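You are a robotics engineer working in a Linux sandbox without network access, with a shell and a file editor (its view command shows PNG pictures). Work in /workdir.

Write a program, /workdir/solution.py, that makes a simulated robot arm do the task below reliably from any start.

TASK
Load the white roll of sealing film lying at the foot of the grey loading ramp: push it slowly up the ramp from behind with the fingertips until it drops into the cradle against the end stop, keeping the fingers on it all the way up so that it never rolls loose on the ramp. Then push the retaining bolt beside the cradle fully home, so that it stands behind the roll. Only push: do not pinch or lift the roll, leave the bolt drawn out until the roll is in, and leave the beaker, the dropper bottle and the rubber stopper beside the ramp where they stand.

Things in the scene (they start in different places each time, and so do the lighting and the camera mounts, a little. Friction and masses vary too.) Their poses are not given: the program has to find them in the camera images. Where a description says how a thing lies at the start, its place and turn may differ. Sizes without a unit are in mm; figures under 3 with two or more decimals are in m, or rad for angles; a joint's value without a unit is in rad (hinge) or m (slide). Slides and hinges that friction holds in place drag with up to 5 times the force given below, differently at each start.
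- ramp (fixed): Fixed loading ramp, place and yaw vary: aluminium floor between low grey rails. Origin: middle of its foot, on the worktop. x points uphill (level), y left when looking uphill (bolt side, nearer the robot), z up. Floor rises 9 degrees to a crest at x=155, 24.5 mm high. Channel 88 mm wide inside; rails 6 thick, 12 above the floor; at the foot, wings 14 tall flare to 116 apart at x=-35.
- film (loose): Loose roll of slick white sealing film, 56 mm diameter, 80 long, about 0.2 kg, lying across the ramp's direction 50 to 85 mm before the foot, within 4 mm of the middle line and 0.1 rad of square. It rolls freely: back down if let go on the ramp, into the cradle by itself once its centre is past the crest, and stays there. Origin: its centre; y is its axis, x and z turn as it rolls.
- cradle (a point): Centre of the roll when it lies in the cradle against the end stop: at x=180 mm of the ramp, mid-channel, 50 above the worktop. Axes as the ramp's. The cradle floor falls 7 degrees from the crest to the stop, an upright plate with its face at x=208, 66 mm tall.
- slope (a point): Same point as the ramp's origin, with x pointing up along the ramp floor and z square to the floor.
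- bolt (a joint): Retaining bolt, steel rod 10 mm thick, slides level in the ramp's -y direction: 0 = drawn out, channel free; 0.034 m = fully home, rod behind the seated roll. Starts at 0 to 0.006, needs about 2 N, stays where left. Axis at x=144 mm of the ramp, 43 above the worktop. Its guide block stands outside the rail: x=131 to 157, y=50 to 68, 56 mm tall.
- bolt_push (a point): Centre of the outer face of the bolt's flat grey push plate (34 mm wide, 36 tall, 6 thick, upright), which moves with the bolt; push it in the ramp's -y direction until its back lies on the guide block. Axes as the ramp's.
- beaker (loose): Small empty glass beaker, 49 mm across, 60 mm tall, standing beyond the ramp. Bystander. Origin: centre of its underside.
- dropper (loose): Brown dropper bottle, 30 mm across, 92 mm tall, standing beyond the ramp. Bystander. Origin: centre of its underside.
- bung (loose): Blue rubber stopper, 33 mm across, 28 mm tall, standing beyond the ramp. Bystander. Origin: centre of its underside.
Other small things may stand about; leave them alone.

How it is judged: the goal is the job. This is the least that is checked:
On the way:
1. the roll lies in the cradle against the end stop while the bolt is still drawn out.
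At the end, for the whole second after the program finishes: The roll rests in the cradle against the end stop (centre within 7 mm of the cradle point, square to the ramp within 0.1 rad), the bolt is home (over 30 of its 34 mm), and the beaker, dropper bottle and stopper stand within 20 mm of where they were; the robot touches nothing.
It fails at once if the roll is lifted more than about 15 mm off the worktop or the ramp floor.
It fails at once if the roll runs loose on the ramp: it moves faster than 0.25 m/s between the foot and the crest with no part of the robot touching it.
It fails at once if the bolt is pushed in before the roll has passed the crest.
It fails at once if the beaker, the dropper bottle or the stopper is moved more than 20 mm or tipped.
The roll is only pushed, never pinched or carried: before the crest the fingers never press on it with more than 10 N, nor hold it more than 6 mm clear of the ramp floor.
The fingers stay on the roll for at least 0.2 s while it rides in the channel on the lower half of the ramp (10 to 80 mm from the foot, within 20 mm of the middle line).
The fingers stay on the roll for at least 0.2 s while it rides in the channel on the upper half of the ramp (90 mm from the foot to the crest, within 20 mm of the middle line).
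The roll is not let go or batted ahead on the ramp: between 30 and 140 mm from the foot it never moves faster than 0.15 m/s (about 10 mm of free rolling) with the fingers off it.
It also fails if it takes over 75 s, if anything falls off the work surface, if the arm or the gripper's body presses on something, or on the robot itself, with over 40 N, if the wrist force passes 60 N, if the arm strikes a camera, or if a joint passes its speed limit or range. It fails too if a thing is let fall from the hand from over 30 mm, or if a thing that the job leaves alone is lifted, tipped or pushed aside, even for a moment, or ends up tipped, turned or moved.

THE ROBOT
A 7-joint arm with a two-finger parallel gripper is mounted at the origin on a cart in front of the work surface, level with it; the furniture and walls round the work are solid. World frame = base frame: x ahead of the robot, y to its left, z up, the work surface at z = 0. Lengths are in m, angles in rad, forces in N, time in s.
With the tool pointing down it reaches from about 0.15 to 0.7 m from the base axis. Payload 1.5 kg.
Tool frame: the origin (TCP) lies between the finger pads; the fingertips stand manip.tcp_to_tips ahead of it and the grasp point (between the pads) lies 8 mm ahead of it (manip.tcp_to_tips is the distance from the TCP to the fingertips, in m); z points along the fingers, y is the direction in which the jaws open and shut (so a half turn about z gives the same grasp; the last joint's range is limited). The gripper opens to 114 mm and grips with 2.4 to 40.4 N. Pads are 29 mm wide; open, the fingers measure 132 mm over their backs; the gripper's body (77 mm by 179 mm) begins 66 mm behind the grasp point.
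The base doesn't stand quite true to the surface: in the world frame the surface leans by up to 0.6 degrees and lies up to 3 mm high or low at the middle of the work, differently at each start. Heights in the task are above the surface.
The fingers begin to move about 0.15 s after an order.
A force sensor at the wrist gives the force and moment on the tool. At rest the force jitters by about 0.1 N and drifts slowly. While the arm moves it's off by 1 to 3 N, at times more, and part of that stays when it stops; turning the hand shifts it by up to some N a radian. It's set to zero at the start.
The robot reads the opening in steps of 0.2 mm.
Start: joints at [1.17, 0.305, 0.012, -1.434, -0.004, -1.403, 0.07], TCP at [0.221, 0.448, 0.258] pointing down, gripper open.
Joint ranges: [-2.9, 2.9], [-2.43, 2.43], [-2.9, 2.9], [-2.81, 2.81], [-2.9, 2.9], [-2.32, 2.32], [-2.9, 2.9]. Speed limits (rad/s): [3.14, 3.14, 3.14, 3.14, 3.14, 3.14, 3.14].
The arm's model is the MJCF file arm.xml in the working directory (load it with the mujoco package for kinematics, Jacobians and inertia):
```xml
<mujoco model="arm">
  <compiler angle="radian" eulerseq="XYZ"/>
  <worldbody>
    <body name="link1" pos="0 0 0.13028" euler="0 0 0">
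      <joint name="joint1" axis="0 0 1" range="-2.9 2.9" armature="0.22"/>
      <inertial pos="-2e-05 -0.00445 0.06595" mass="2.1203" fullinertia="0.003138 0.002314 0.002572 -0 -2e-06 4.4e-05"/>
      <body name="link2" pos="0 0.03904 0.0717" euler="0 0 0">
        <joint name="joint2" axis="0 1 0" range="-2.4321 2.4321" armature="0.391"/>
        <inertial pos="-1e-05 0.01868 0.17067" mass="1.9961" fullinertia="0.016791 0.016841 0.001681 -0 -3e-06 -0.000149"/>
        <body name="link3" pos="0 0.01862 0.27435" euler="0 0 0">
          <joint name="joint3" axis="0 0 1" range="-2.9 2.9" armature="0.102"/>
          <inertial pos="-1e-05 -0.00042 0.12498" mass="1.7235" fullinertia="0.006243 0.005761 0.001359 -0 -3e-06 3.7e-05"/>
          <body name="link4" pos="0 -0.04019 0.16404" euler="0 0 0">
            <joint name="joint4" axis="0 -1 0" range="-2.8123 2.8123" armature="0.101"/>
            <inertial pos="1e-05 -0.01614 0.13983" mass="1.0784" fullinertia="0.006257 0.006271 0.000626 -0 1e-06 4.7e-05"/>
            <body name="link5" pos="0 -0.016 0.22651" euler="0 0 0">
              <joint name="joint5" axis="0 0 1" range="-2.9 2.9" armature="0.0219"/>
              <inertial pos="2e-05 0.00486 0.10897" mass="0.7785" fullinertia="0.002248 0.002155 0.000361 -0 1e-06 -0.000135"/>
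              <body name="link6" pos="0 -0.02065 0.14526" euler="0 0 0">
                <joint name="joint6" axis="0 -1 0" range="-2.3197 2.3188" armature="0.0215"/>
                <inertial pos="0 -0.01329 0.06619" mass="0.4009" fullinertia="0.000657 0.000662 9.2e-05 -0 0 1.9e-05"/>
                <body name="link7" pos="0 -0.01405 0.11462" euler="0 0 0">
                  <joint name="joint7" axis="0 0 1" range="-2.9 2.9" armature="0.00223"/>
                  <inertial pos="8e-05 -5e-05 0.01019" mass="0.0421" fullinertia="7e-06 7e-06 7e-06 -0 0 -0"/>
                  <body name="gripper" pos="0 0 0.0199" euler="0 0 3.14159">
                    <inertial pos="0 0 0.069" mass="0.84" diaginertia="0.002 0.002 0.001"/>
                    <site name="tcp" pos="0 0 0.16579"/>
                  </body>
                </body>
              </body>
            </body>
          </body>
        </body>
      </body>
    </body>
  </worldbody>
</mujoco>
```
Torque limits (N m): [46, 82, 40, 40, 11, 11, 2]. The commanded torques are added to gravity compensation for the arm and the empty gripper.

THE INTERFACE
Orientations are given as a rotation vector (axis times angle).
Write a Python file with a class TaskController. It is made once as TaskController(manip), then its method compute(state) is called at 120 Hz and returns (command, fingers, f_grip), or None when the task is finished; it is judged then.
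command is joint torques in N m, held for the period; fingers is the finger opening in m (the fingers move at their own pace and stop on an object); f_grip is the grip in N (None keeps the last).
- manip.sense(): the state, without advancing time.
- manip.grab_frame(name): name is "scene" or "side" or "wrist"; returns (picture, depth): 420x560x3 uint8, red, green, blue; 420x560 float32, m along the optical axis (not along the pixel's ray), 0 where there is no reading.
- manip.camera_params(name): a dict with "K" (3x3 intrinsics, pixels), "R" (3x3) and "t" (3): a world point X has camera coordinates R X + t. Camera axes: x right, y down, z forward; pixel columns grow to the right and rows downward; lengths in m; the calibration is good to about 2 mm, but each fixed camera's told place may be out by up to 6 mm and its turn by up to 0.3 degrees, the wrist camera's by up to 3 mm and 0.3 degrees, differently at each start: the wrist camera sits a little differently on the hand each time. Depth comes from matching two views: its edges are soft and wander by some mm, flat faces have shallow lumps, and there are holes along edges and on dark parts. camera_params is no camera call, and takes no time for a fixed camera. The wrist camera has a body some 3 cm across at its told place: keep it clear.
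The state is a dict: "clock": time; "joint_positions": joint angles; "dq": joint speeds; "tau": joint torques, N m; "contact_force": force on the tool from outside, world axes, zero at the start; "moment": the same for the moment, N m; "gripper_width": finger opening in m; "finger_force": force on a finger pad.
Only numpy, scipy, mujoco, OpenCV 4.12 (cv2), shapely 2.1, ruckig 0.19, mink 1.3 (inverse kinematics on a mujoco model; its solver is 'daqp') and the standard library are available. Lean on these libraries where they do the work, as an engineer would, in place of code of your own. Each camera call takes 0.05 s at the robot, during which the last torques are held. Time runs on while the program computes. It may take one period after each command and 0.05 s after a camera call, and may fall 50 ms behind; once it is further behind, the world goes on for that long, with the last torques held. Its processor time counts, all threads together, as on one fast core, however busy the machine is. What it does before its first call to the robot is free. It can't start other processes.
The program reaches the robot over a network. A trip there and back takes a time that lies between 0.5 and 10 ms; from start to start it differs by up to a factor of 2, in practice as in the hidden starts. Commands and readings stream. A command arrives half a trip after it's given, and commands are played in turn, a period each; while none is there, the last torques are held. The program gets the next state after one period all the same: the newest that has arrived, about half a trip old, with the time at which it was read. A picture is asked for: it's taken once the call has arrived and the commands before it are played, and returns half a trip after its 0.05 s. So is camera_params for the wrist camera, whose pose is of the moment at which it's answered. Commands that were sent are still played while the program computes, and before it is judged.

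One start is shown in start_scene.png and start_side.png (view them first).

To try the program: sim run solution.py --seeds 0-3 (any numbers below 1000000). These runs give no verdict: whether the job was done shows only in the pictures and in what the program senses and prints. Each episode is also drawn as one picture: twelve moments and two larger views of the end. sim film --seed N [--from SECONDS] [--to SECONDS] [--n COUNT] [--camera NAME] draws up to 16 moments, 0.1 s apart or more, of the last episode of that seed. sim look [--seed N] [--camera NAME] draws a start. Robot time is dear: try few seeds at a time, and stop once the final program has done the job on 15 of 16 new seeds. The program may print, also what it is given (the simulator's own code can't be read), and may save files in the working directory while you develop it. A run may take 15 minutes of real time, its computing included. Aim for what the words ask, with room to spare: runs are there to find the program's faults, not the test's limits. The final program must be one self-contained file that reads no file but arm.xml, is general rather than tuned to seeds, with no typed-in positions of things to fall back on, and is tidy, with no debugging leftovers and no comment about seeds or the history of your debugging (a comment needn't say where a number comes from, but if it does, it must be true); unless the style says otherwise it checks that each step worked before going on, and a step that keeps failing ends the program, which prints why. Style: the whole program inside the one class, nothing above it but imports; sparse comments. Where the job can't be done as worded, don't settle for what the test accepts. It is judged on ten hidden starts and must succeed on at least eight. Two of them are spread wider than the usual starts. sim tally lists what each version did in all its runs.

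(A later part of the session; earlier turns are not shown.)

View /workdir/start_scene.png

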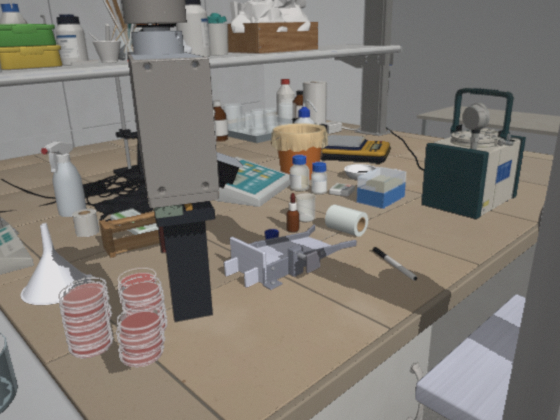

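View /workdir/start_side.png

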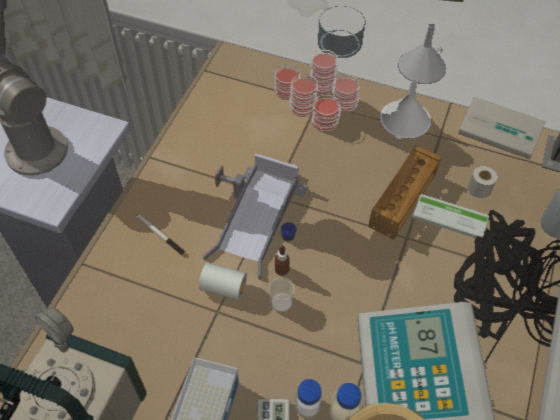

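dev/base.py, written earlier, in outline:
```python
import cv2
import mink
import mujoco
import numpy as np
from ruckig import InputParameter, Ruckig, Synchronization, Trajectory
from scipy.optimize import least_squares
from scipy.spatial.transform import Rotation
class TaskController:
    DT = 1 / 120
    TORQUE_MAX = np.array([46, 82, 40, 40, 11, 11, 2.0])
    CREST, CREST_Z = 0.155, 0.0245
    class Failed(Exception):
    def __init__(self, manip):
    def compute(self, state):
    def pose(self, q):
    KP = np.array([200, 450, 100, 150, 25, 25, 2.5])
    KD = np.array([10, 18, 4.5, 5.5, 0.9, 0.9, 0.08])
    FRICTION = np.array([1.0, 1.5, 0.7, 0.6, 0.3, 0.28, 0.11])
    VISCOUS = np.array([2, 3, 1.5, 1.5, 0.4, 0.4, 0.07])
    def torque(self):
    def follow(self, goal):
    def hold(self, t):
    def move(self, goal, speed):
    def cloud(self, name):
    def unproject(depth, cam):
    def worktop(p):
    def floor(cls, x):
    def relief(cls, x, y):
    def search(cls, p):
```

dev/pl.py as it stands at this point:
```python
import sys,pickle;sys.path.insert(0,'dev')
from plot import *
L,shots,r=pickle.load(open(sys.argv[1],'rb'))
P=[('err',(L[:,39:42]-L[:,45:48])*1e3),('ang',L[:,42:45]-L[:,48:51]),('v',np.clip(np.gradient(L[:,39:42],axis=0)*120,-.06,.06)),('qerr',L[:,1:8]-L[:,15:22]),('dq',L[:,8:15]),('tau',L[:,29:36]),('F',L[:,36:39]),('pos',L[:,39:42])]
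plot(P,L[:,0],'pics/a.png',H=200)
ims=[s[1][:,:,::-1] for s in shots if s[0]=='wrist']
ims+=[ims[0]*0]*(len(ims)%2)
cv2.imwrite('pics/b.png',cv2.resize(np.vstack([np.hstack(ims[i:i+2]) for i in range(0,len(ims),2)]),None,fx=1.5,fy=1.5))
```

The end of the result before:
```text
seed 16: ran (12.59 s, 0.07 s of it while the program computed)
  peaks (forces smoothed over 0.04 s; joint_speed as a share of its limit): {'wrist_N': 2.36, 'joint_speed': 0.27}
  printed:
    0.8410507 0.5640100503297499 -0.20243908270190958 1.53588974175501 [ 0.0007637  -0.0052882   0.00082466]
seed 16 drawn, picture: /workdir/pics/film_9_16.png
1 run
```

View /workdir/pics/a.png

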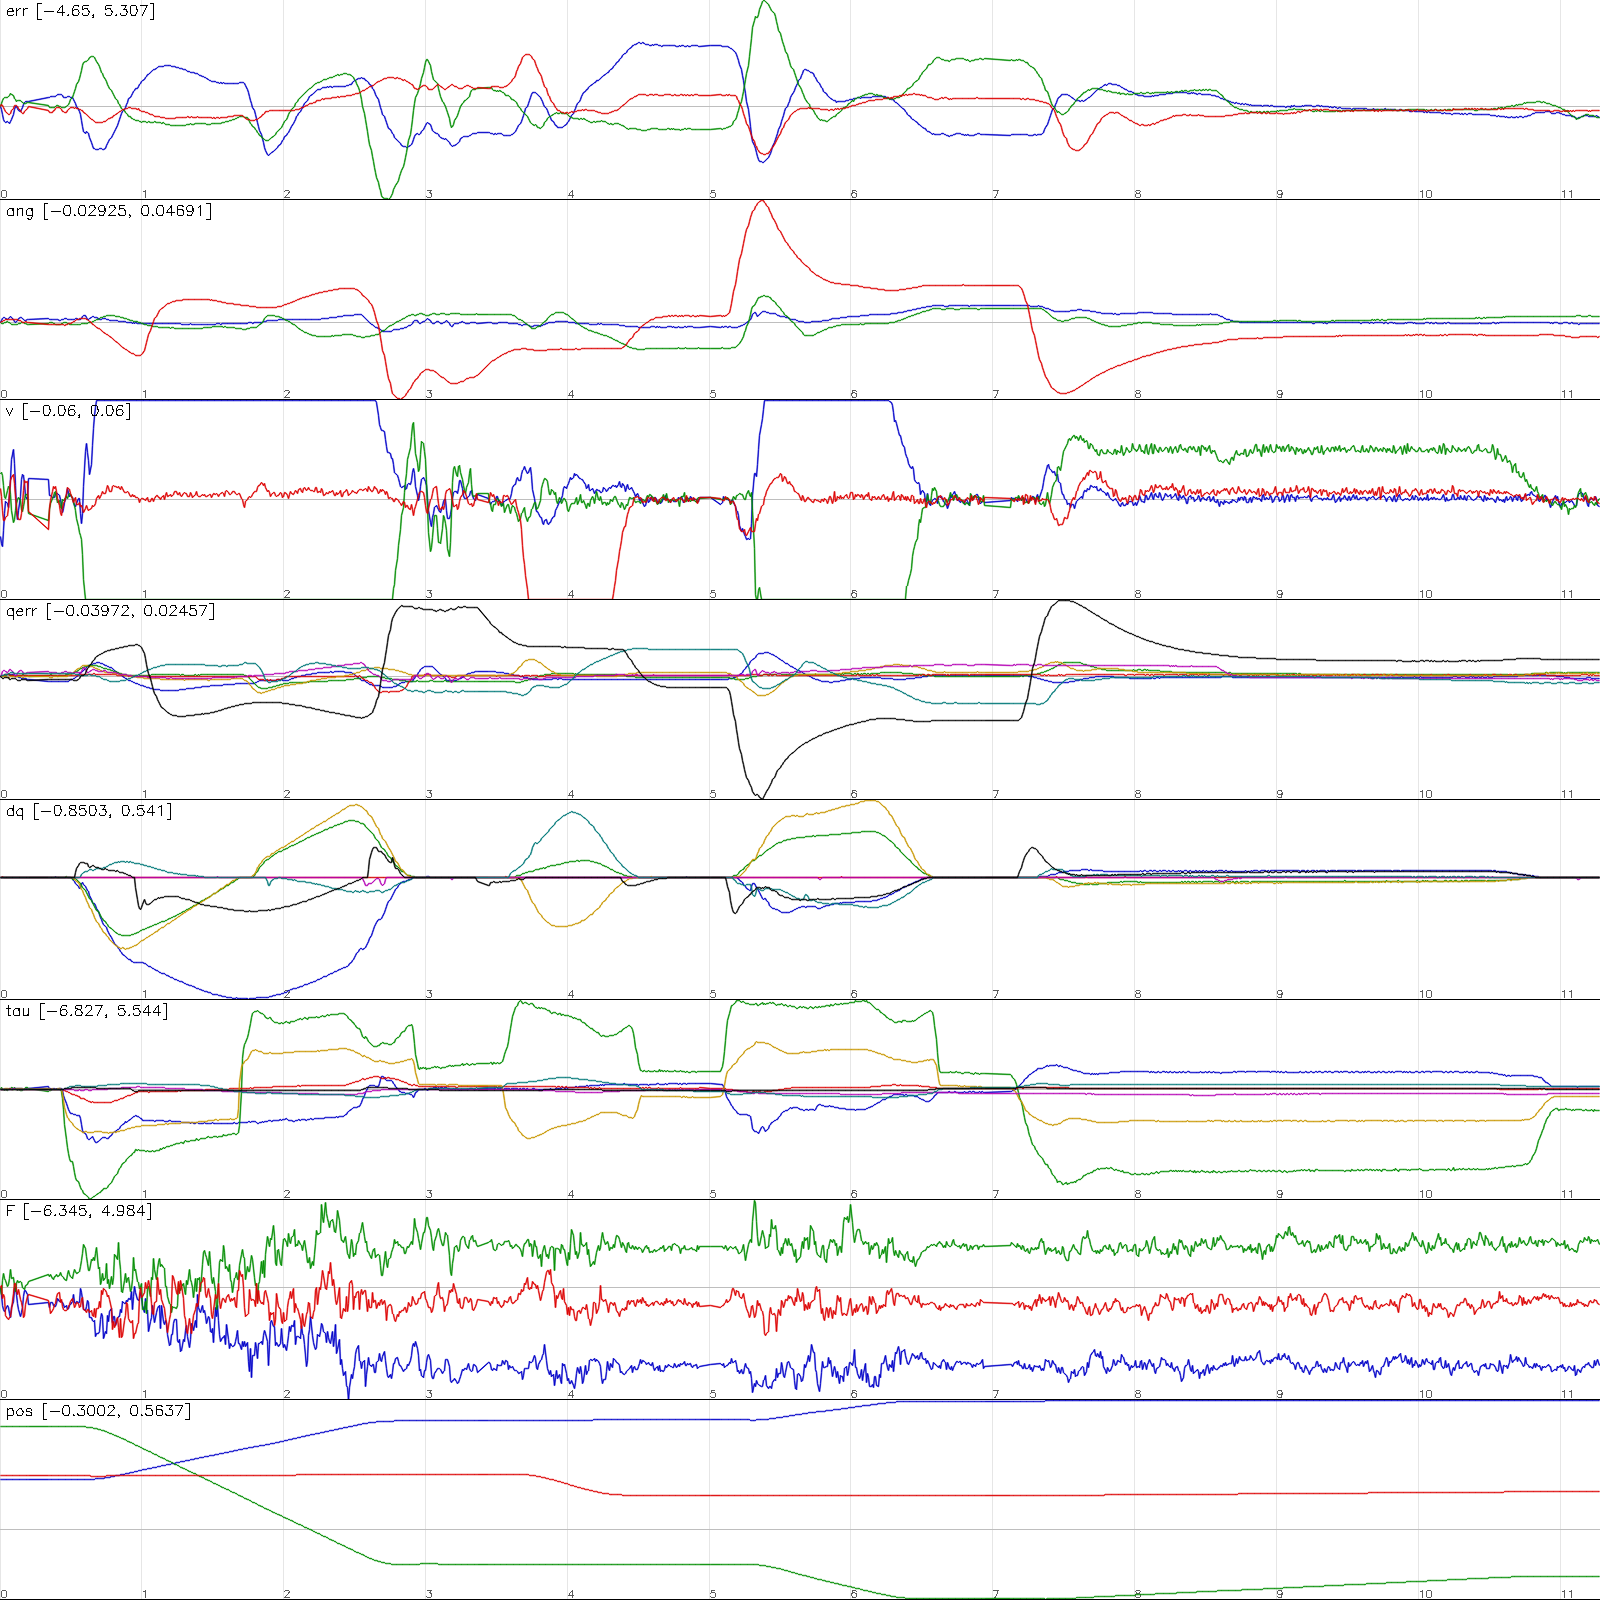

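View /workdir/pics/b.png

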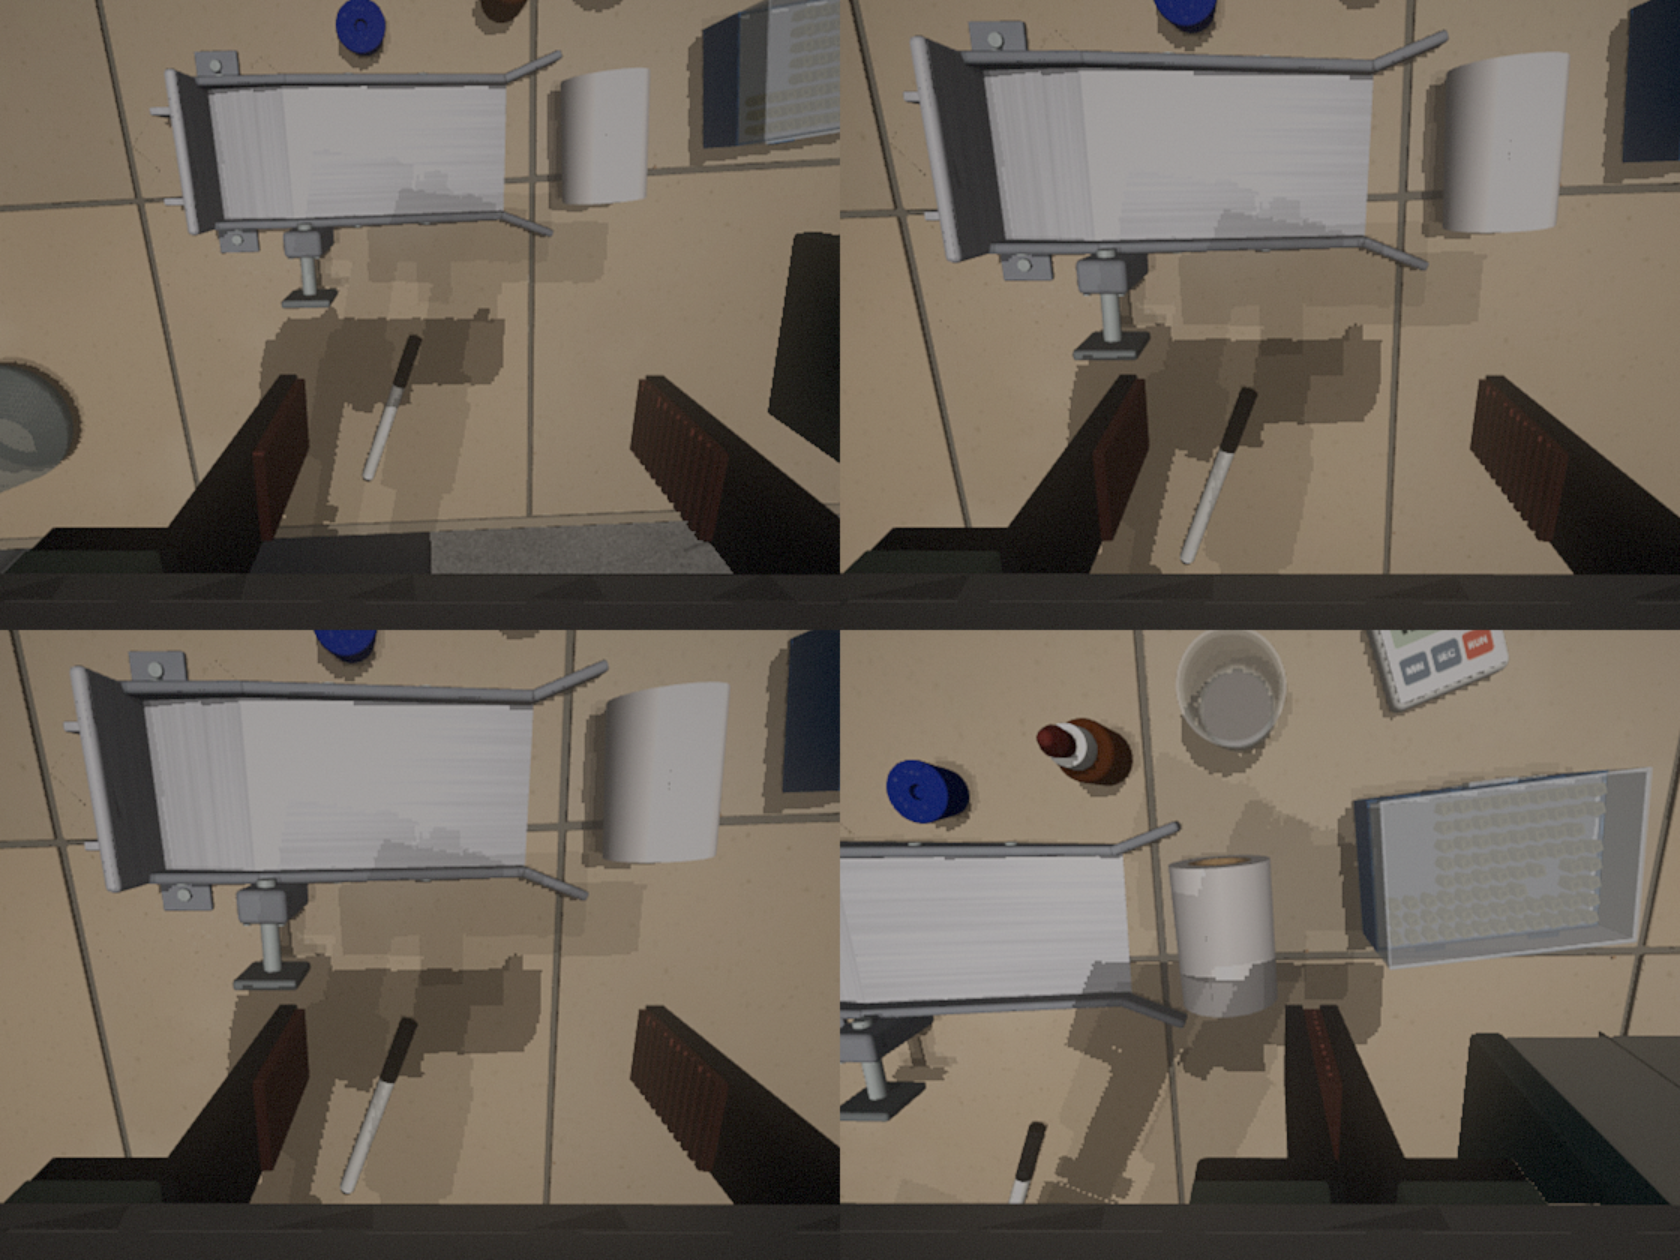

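```bash
cd /workdir; cat > dev/t3.py <<'E'
import sys,pickle,glob,cv2,numpy as np
sys.path.insert(0,'dev')
from base import TaskController as T
L,shots,r=pickle.load(open(glob.glob('data/look_*')[0],'rb'))
x,y,yaw=r;c,s=np.cos(yaw),np.sin(yaw);out=[]
for k in (1,2):
    n,im,dp,cam,st=shots[k];p=T.unproject(dp,cam);pl=T.worktop(p);print(pl,p[:,:2].shape, pl@[x,y,1])
    q=np.c_[(p[:,:2]-[x,y])@np.array([[c,-s],[s,c]]),p[:,2]-p[:,:2]@pl[:2]-pl[2]]*1e3
    def sc(a,b,col,W=1600,H=700,o=(130,120),S=4):
        I=np.zeros((H,W,3),np.uint8);u=((a+o[0])*S).astype(int);v=((o[1]-b)*S).astype(int);k=(u>=0)&(u<W-1)&(v>=0)&(v<H-1)
        for du in (0,1):
          for dv in (0,1): I[v[k]+dv,u[k]+du]=col[k]
        for g in range(-120,260,20):
            cv2.line(I,((g+o[0])*S,0),((g+o[0])*S,H),(70,70,70));cv2.line(I,(0,(o[1]-g)*S),(W,(o[1]-g)*S),(70,70,70));cv2.putText(I,str(g),((g+o[0])*S,12),0,.4,(255,255,255));cv2.putText(I,str(g),(0,(o[1]-g)*S),0,.4,(255,255,255))
        return I
    col=cv2.applyColorMap(np.clip((q[:,2]+5)/80*255,0,255).astype(np.uint8)[:,None],cv2.COLORMAP_TURBO)[:,0]
    o=np.argsort(q[:,2])
    if k==2: out.append(sc(q[o,0],q[o,1],col[o],H=780))
    m=abs(q[:,1])<25;out.append(sc(q[m,0],q[m,2],col[m],H=320,o=(130,72)))
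m=abs(q[:,0]-144)<4;out.append(sc(q[m,1],q[m,2],col[m],H=320,o=(130,72)))
cv2.imwrite('pics/a.png',np.vstack(out))
cv2.imwrite('pics/b.png',cv2.resize(np.hstack([s[1][:,:,::-1] for s in shots[-2:]]),None,fx=1.6,fy=1.6))
n,im,dp,cam,st=shots[4]
import mujoco
m=mujoco.MjModel.from_xml_path('arm.xml');dd=mujoco.MjData(m)
for n,im,dp,cam,st in (shots[4],shots[5],shots[6]):
  dd.qpos[:]=st['joint_positions'];mujoco.mj_forward(m,dd);Rt=dd.site_xmat[0].reshape(3,3)
  P=(T.unproject(dp,cam)-dd.site_xpos[0])@Rt;P=P[(abs(P[:,0])<.05)&(abs(P[:,1])<.11)];print(n,st['gripper_width'])
  for z in np.arange(-.09,.03,.01):
    q=P[(abs(P[:,2]-z)<.005)]
    if len(q)>5: print(round(z,3),len(q),np.percentile(q[:,0],[3,50,97]).round(4),np.percentile(q[:,1],[3,50,97]).round(4))
E
python dev/t3.py
```

View /workdir/pics/a.png

View /workdir/pics/b.png

```text
Traceback (most recent call last):
  File "/workdir/dev/t3.py", line 4, in <module>
    L,shots,r=pickle.load(open(glob.glob('data/look_*')[0],'rb'))
              ~~~~~~~~~~~^^^^^^^^^^^^^^^^^^^^^^^^^^^^^^^^^^^^^^^^
EOFError: Ran out of input
```

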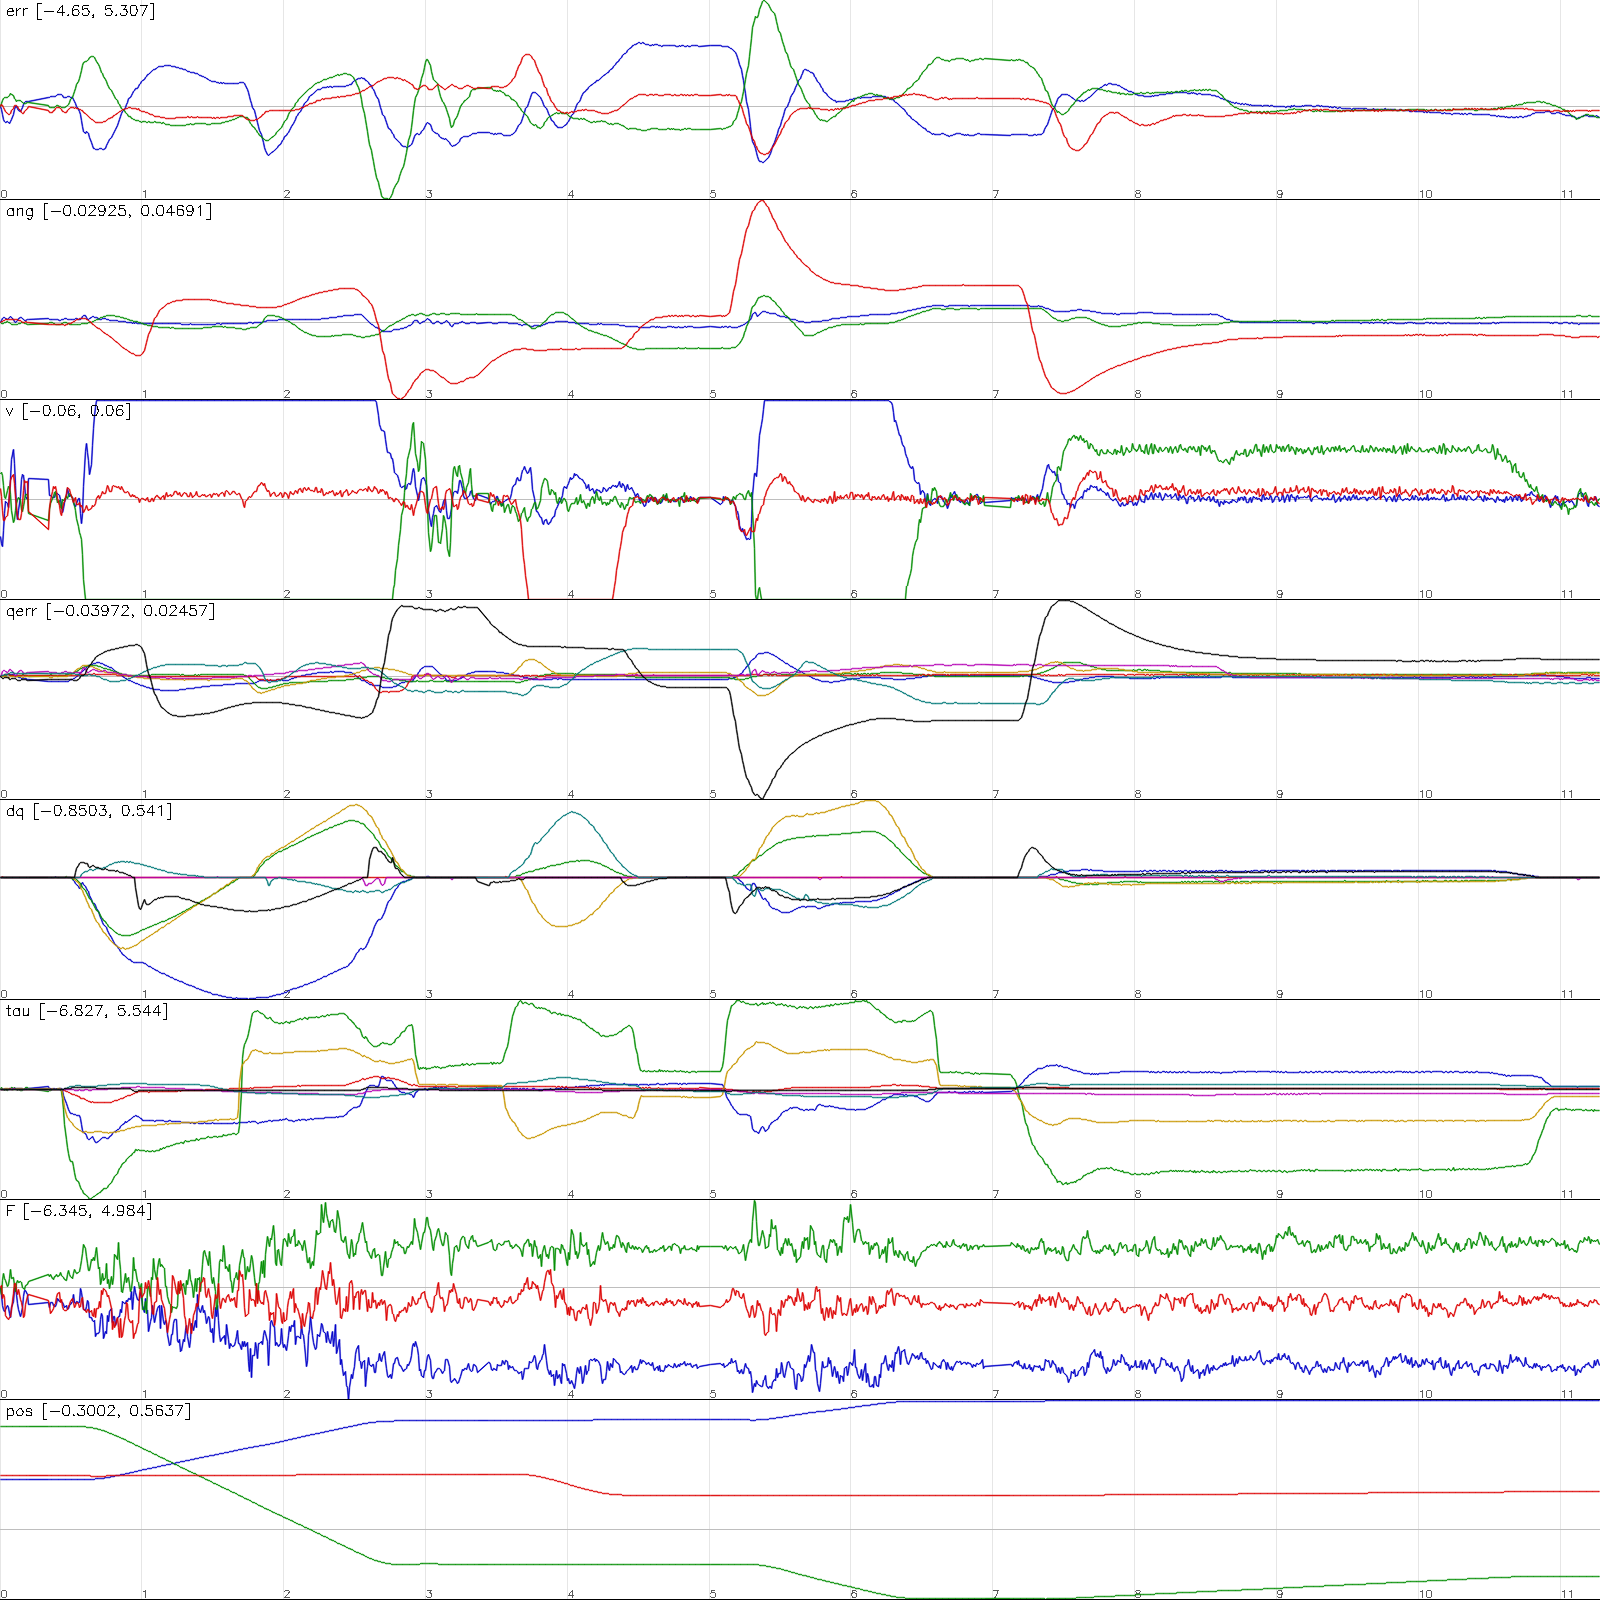

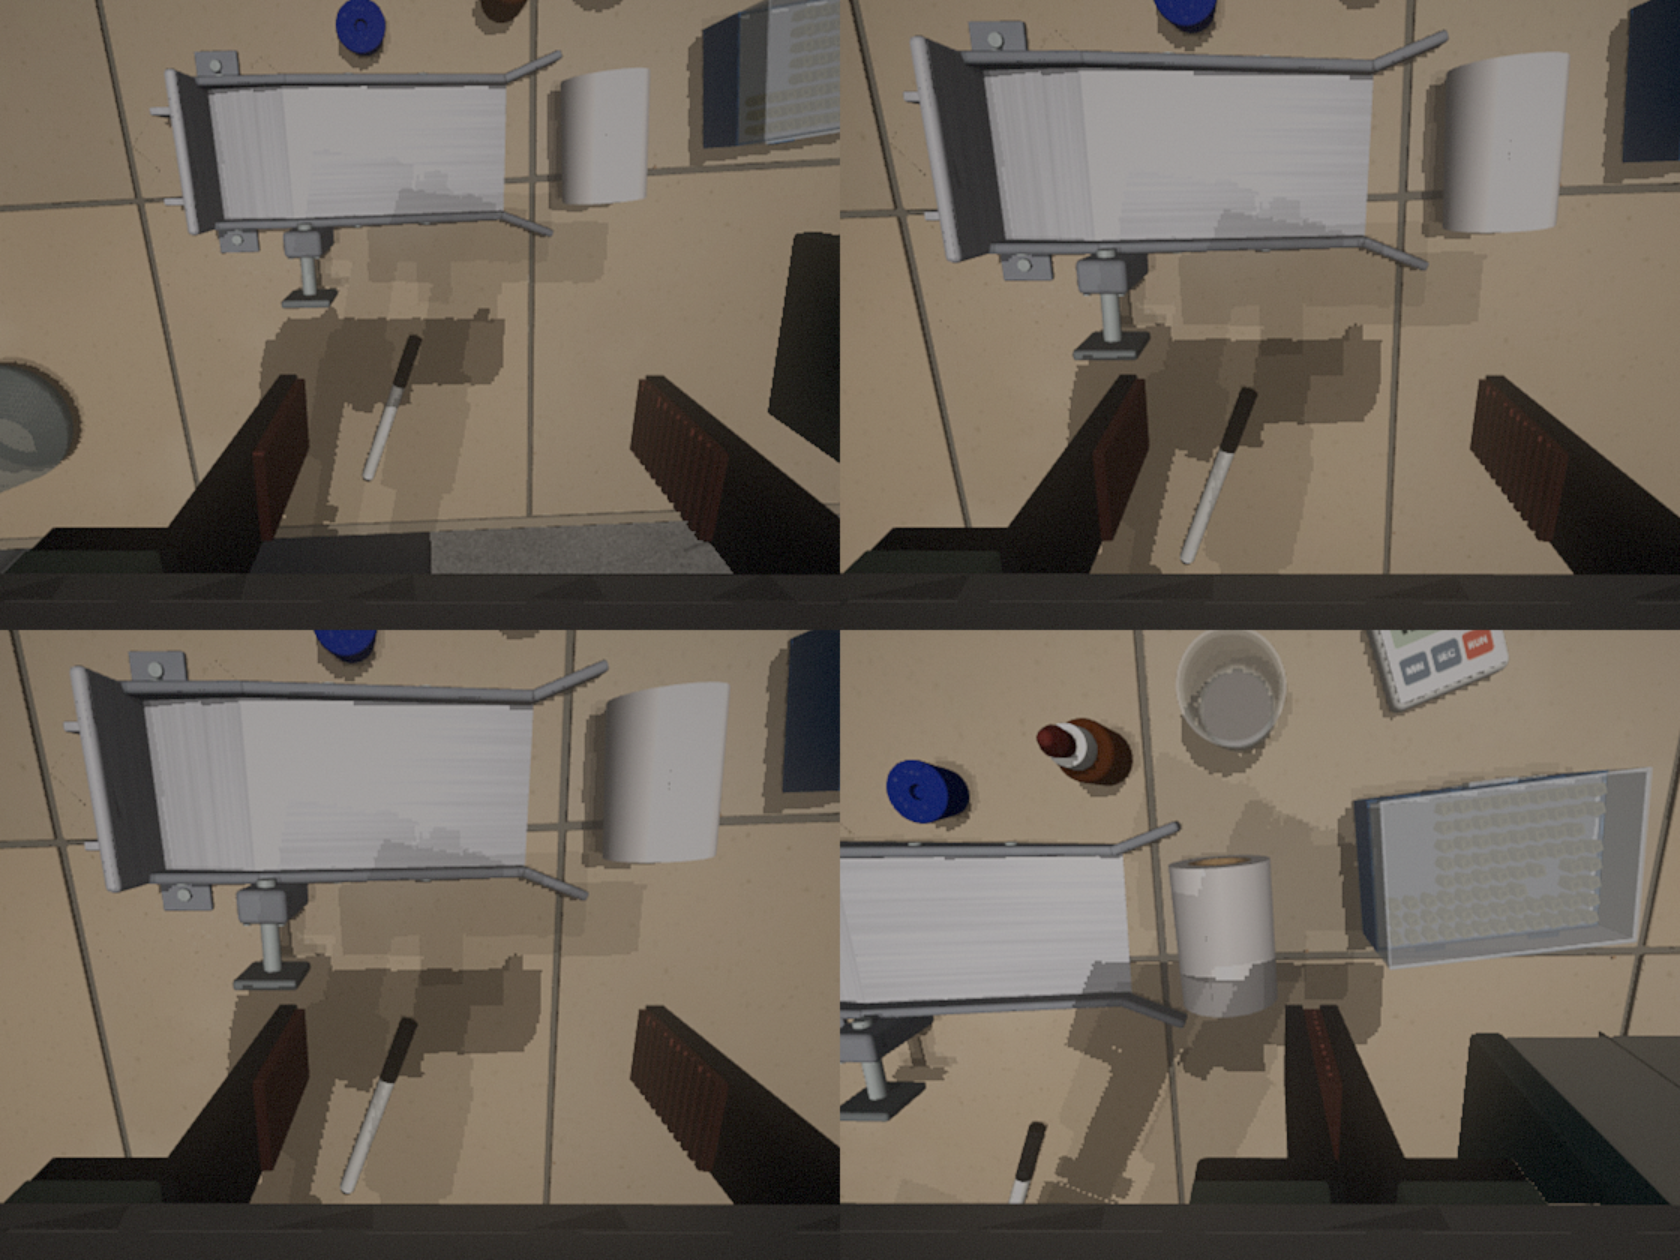

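```bash
cd /workdir; find data -size 0 -delete; python dev/t3.py
```

View /workdir/pics/a.png

View /workdir/pics/b.png

```text
[-0.00233636 -0.00492211  0.00530349] (229442, 2) 0.004982182065580491
[-0.00258517 -0.00488416  0.00526825] (230500, 2) 0.004798930093979705
wrist 0.00045300000000000006
-0.09 12193 [0.0184 0.0194 0.0204] [-0.0746 -0.0199  0.0361]
-0.08 9782 [0.0161 0.0192 0.0202] [-0.0775 -0.015   0.0392]
-0.07 4619 [0.0113 0.0162 0.0171] [-0.0299  0.0016  0.0263]
-0.06 871 [-0.0009  0.0115  0.014 ] [-0.0332  0.0018  0.0317]
-0.05 1197 [-0.0071  0.0115  0.0125] [-0.012   0.0017  0.0089]
-0.04 1042 [-0.0073  0.0114  0.0124] [-0.0116  0.0016  0.0098]
-0.03 1160 [-0.0085  0.0105  0.0122] [-0.0113 -0.      0.0084]
-0.02 636 [-0.0231  0.0115  0.0123] [-0.0111 -0.0018  0.0361]
-0.01 511 [-0.0201  0.0116  0.0124] [-0.0108 -0.002   0.0097]
-0.0 380 [-0.0132  0.0117  0.0125] [-0.0104 -0.0013  0.0083]
0.01 284 [-0.0096  0.0115  0.0122] [-0.0101 -0.0012  0.0077]
0.02 74 [-0.0157  0.0074  0.0115] [-0.0098 -0.0061  0.0147]
scene 0.00045300000000000006
-0.09 273 [-0.0249 -0.0198  0.0195] [-0.0917 -0.0388  0.0743]
-0.08 288 [-0.0421 -0.0208  0.0151] [-0.093  -0.0293  0.0696]
-0.07 146 [-0.0492 -0.0198  0.0191] [-0.0911 -0.0235  0.037 ]
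-0.06 74 [-0.0495 -0.0176 -0.0022] [-0.0421 -0.01    0.0049]
-0.05 44 [-0.0303 -0.0071  0.0115] [-0.0166 -0.0096  0.0178]
-0.04 50 [-0.0125 -0.0055  0.0195] [-0.0155 -0.0107  0.0099]
-0.03 49 [-0.012  -0.0032  0.0212] [-0.0135 -0.0091  0.0107]
-0.02 50 [-0.0121 -0.0045  0.0198] [-0.0127 -0.0096  0.0089]
-0.01 49 [-0.0119 -0.004   0.0151] [-0.0133 -0.0083  0.0105]
-0.0 51 [-0.0123 -0.0065  0.0126] [-0.0115 -0.008   0.0069]
0.01 46 [-0.0127 -0.0034  0.0194] [-0.0108 -0.0072  0.0079]
0.02 28 [-0.0098 -0.0001  0.0211] [-0.0078 -0.0012  0.0259]
side 0.00045300000000000006
-0.09 129 [-0.0211  0.0243  0.0258] [-0.0653  0.0354  0.0936]
-0.08 75 [-0.0145  0.0224  0.0246] [-0.0802  0.0288  0.0916]
-0.07 53 [-0.0188  0.0208  0.0233] [-0.0769  0.0185  0.0887]
-0.06 40 [-0.0304  0.0182  0.021 ] [-0.087   0.0187  0.0847]
-0.05 36 [-0.0272  0.0153  0.0191] [-0.0841  0.0207  0.0837]
-0.04 21 [-0.0106  0.0162  0.0182] [-0.0605  0.0152  0.077 ]
-0.03 24 [-0.0364  0.0151  0.0172] [-0.0277  0.0072  0.0755]
-0.02 29 [-0.0354  0.0144  0.0174] [-0.0438  0.0127  0.0718]
-0.01 30 [-0.0025  0.0137  0.017 ] [-0.042   0.0081  0.0227]
-0.0 36 [0.001  0.0111 0.0164] [-0.0502  0.0101  0.016 ]
0.01 15 [0.0013 0.0131 0.0149] [-0.0415  0.0076  0.0135]
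0.02 11 [-0.0117  0.0054  0.0138] [-0.0596  0.0089  0.046 ]
```

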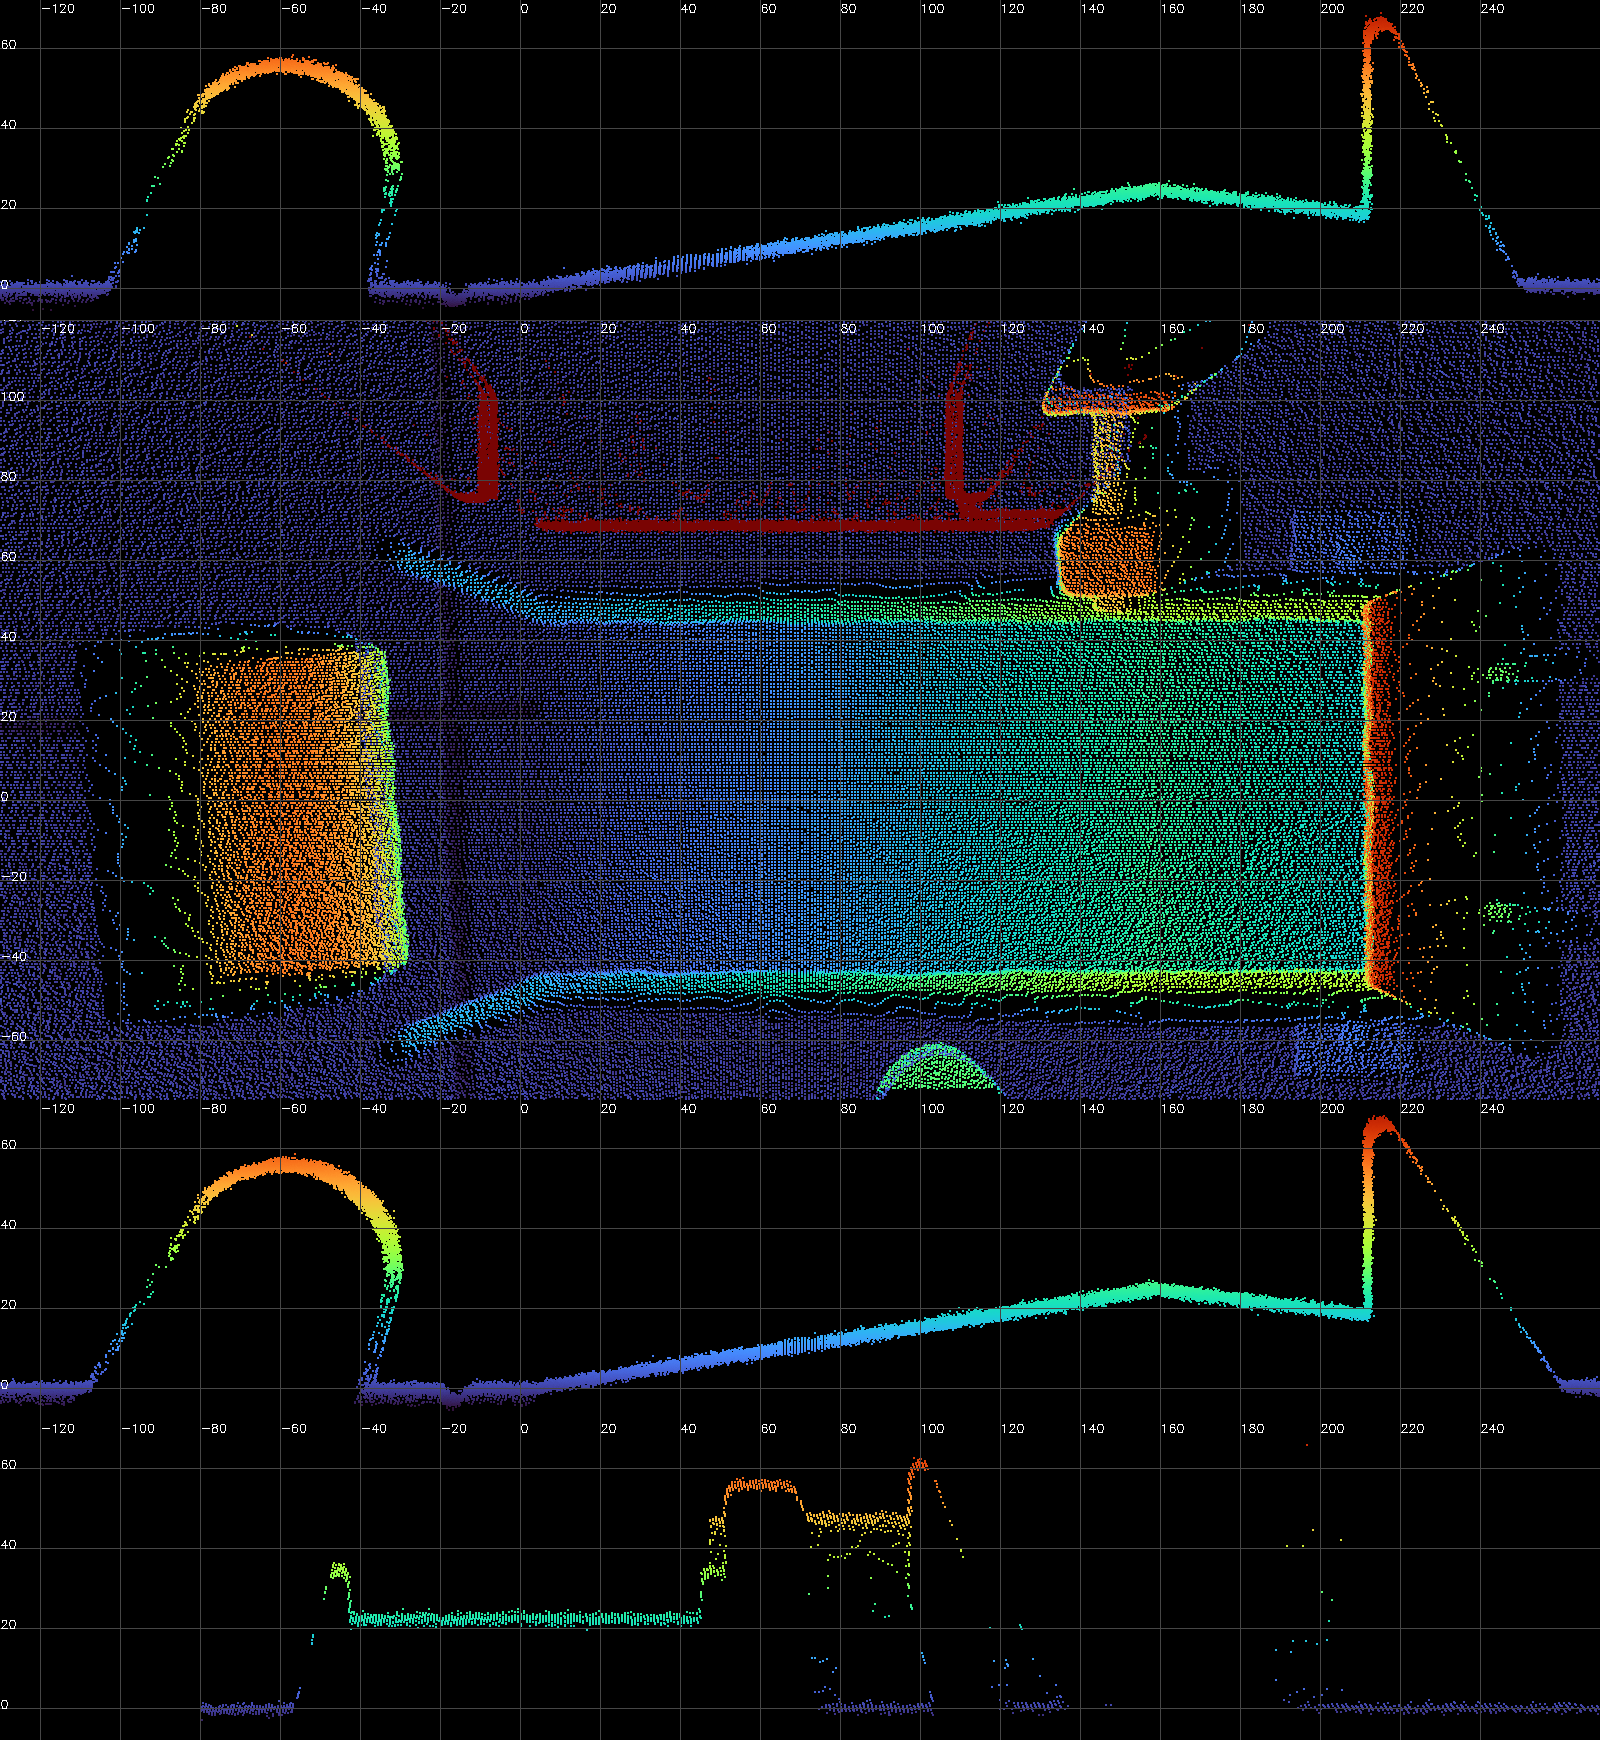

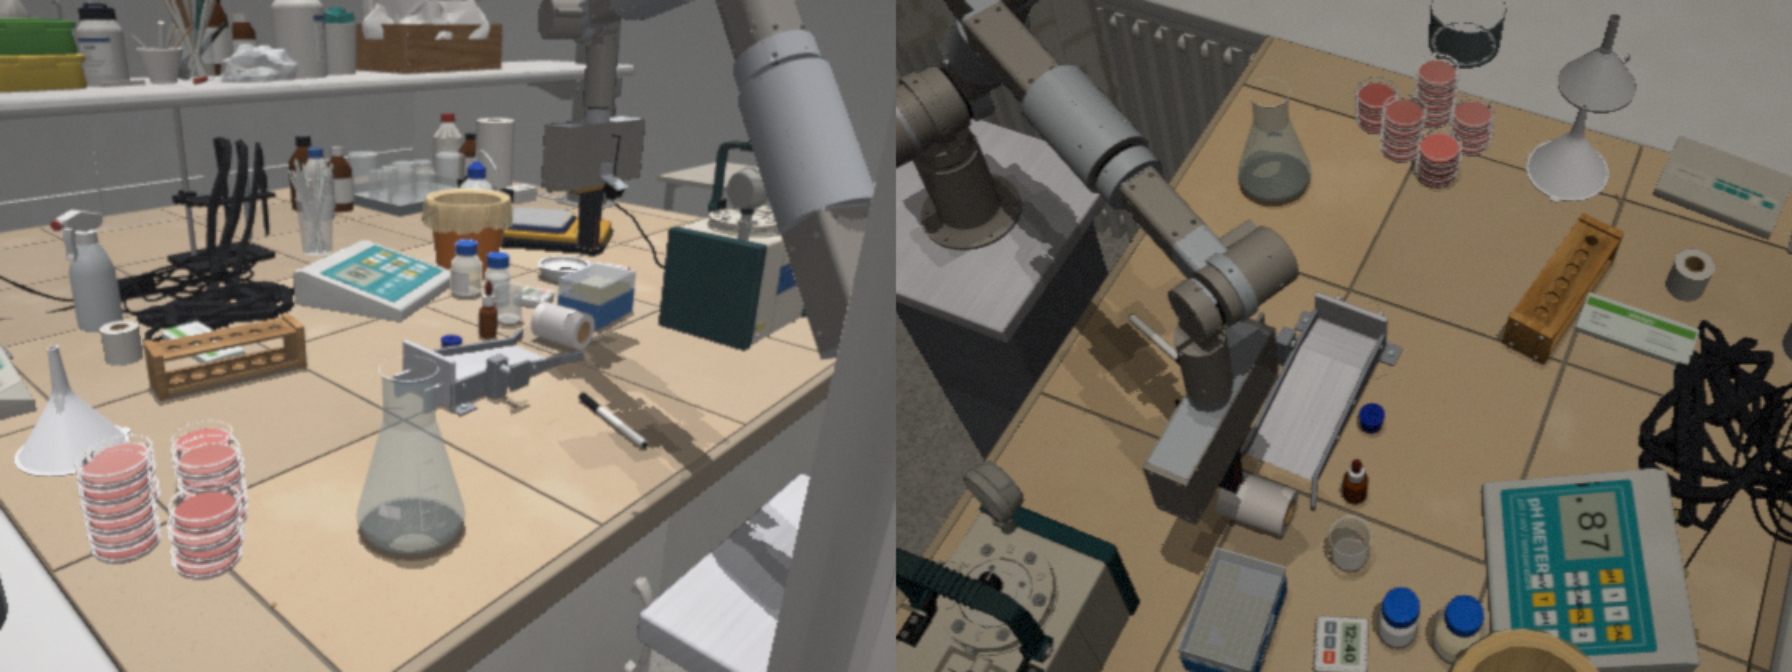

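```bash
cd /workdir; cat > dev/rollsim.py <<'E'
import mujoco,numpy as np,itertools
from multiprocessing import Pool
def mk(muf,mur,muw,hw):
    a=np.radians(9);L=.155/np.cos(a);g=''
    def box(p,s,e,mu):return f'<geom type="box" pos="{p[0]} {p[1]} {p[2]}" size="{s[0]} {s[1]} {s[2]}" euler="{e[0]} {e[1]} {e[2]}" friction="{mu} 0.001 0.00005"/>'
    g+=box((.0775+.003*np.sin(a),0,.01225-.003*np.cos(a)),(L/2,.044,.003),(0,-a,0),muf)
    g+=box((.1815,0,.0183),(.027,.044,.003),(0,np.radians(7),0),muf)+box((.211,0,.033),(.003,.05,.033),(0,0,0),muw)
    for s in(1,-1):
        g+=box((.0775,s*.047,.01225),(L/2,.003,.012),(0,-a,0),muw)+box((.18,s*.047,.02),(.028,.003,.012),(0,0,0),muw)
        g+=box((-.0175+.0011,s*(.051+.0028),.007),(.0188,.003,.007),(0,0,-s*np.arctan(.4)),muw)
    return mujoco.MjModel.from_xml_string(f'''<mujoco><compiler angle="radian"/><option timestep="0.001" cone="elliptic" impratio="5"/><default><geom solref="0.005 1"/></default><worldbody><geom type="plane" size="1 1 1" friction="{muf} .001 .00005"/>{g}
<body pos="0 0 .028"><freejoint/><geom type="cylinder" size=".028 .04" euler="1.570796 0 0" mass=".2" friction="0.01 .001 .00005"/></body>
<body name="f"><joint type="slide" axis="1 0 0" damping="100"/><joint type="slide" axis="0 1 0" damping="100"/><joint type="slide" axis="0 0 1" damping="100"/><geom name="f" type="box" pos="0 0 .04" size=".009 {hw} .04" mass="1" friction="{mur}"/></body></worldbody></mujoco>''')
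def go(a):
    muf,mur,muw,hw,off,y0,sk=a;m=mk(muf,mur,muw,hw);d=mujoco.MjData(m)
    d.qpos[:7]=[-.085,y0,.028,np.cos(sk/2),0,0,np.sin(sk/2)];x=-.135;d.qpos[7:]=[x,0,.015];F=0;ms=0;f=0
    while x<.135:
        x+=.025*.001;t=np.array([x,off*np.interp(x,[0,.06],[1,0]),.015+max(0,x+.009)*.158]);u=2000*(t-d.qpos[7:]);d.qfrc_applied[6:]=u+[2.5,0,9.81];mujoco.mj_step(m,d)
        F=max(F,u[0]);R=d.xmat[1].reshape(3,3);ms=max(ms,abs(R[0,1]))
        if F>12:break
    d.qfrc_applied[6:]=[0,0,9.81]
    for _ in range(800):mujoco.mj_step(m,d)
    return '%.1fN/%.2f/%s'%(F,ms,'ok' if d.qpos[0]>.175 else 'FAIL')
if __name__=='__main__':
  P=Pool(4)
  for mus in ((.3,.3,.3),(.5,.5,.5),(.6,.3,.6),(.4,.8,.4),(.8,.8,.8),(.5,1.1,.5)):
    for y0,sk in((.004,.1),(0,.1),(.004,.03)):
        print(mus,y0,sk,P.map(go,[(*mus,hw,off,y0,sk) for hw,off in((.012,0),(.012,.008),(.012,.016),(.03,0))]))
E
python dev/rollsim.py
```

```text
(0.3, 0.3, 0.3) 0.004 0.1 ['1.9N/0.14/ok', '3.0N/0.11/ok', '4.8N/0.10/ok', '5.5N/0.10/ok']
(0.3, 0.3, 0.3) 0 0.1 ['1.9N/0.14/ok', '3.1N/0.11/ok', '5.6N/0.10/ok', '6.5N/0.10/ok']
(0.3, 0.3, 0.3) 0.004 0.03 ['1.8N/0.12/ok', '2.8N/0.10/ok', '4.7N/0.06/ok', '5.5N/0.05/ok']
(0.5, 0.5, 0.5) 0.004 0.1 ['6.9N/0.14/ok', '12.0N/0.10/FAIL', '12.0N/0.10/FAIL', '12.0N/0.10/FAIL']
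(0.5, 0.5, 0.5) 0 0.1 ['2.3N/0.10/ok', '12.0N/0.10/FAIL', '10.9N/0.10/ok', '10.6N/0.10/ok']
(0.5, 0.5, 0.5) 0.004 0.03 ['6.0N/0.12/ok', '12.0N/0.05/FAIL', '12.0N/0.03/FAIL', '12.0N/0.03/FAIL']
(0.6, 0.3, 0.6) 0.004 0.1 ['3.9N/0.26/ok', '3.9N/0.10/ok', '6.2N/0.10/ok', '6.0N/0.10/ok']
(0.6, 0.3, 0.6) 0 0.1 ['2.5N/0.14/ok', '4.4N/0.11/ok', '6.5N/0.10/ok', '7.2N/0.10/ok']
(0.6, 0.3, 0.6) 0.004 0.03 ['2.9N/0.09/ok', '3.8N/0.06/ok', '5.6N/0.04/ok', '6.5N/0.05/ok']
(0.4, 0.8, 0.4) 0.004 0.1 ['12.0N/0.10/FAIL', '12.0N/0.10/FAIL', '12.0N/0.10/FAIL', '12.0N/0.10/FAIL']
(0.4, 0.8, 0.4) 0 0.1 ['12.0N/0.12/FAIL', '12.0N/0.10/FAIL', '11.3N/0.13/ok', '11.0N/0.10/ok']
(0.4, 0.8, 0.4) 0.004 0.03 ['12.0N/0.07/FAIL', '12.0N/0.05/FAIL', '12.0N/0.03/FAIL', '12.0N/0.03/FAIL']
(0.8, 0.8, 0.8) 0.004 0.1 ['12.0N/0.20/FAIL', '12.0N/0.15/FAIL', '12.0N/0.10/FAIL', '12.0N/0.10/FAIL']
(0.8, 0.8, 0.8) 0 0.1 ['12.0N/0.18/FAIL', '10.9N/0.10/ok', '11.5N/0.10/ok', '9.2N/0.10/ok']
(0.8, 0.8, 0.8) 0.004 0.03 ['12.0N/0.10/FAIL', '12.0N/0.03/FAIL', '12.0N/0.03/FAIL', '12.0N/0.03/FAIL']
(0.5, 1.1, 0.5) 0.004 0.1 ['3.3N/0.10/ok', '4.4N/0.10/ok', '5.0N/0.14/ok', '3.3N/0.10/ok']
(0.5, 1.1, 0.5) 0 0.1 ['3.4N/0.10/ok', '5.0N/0.10/ok', '5.6N/1.00/FAIL', '3.4N/0.10/ok']
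(0.5, 1.1, 0.5) 0.004 0.03 ['3.4N/0.03/ok', '3.6N/0.03/ok', '5.8N/0.16/ok', '3.4N/0.03/ok']
```

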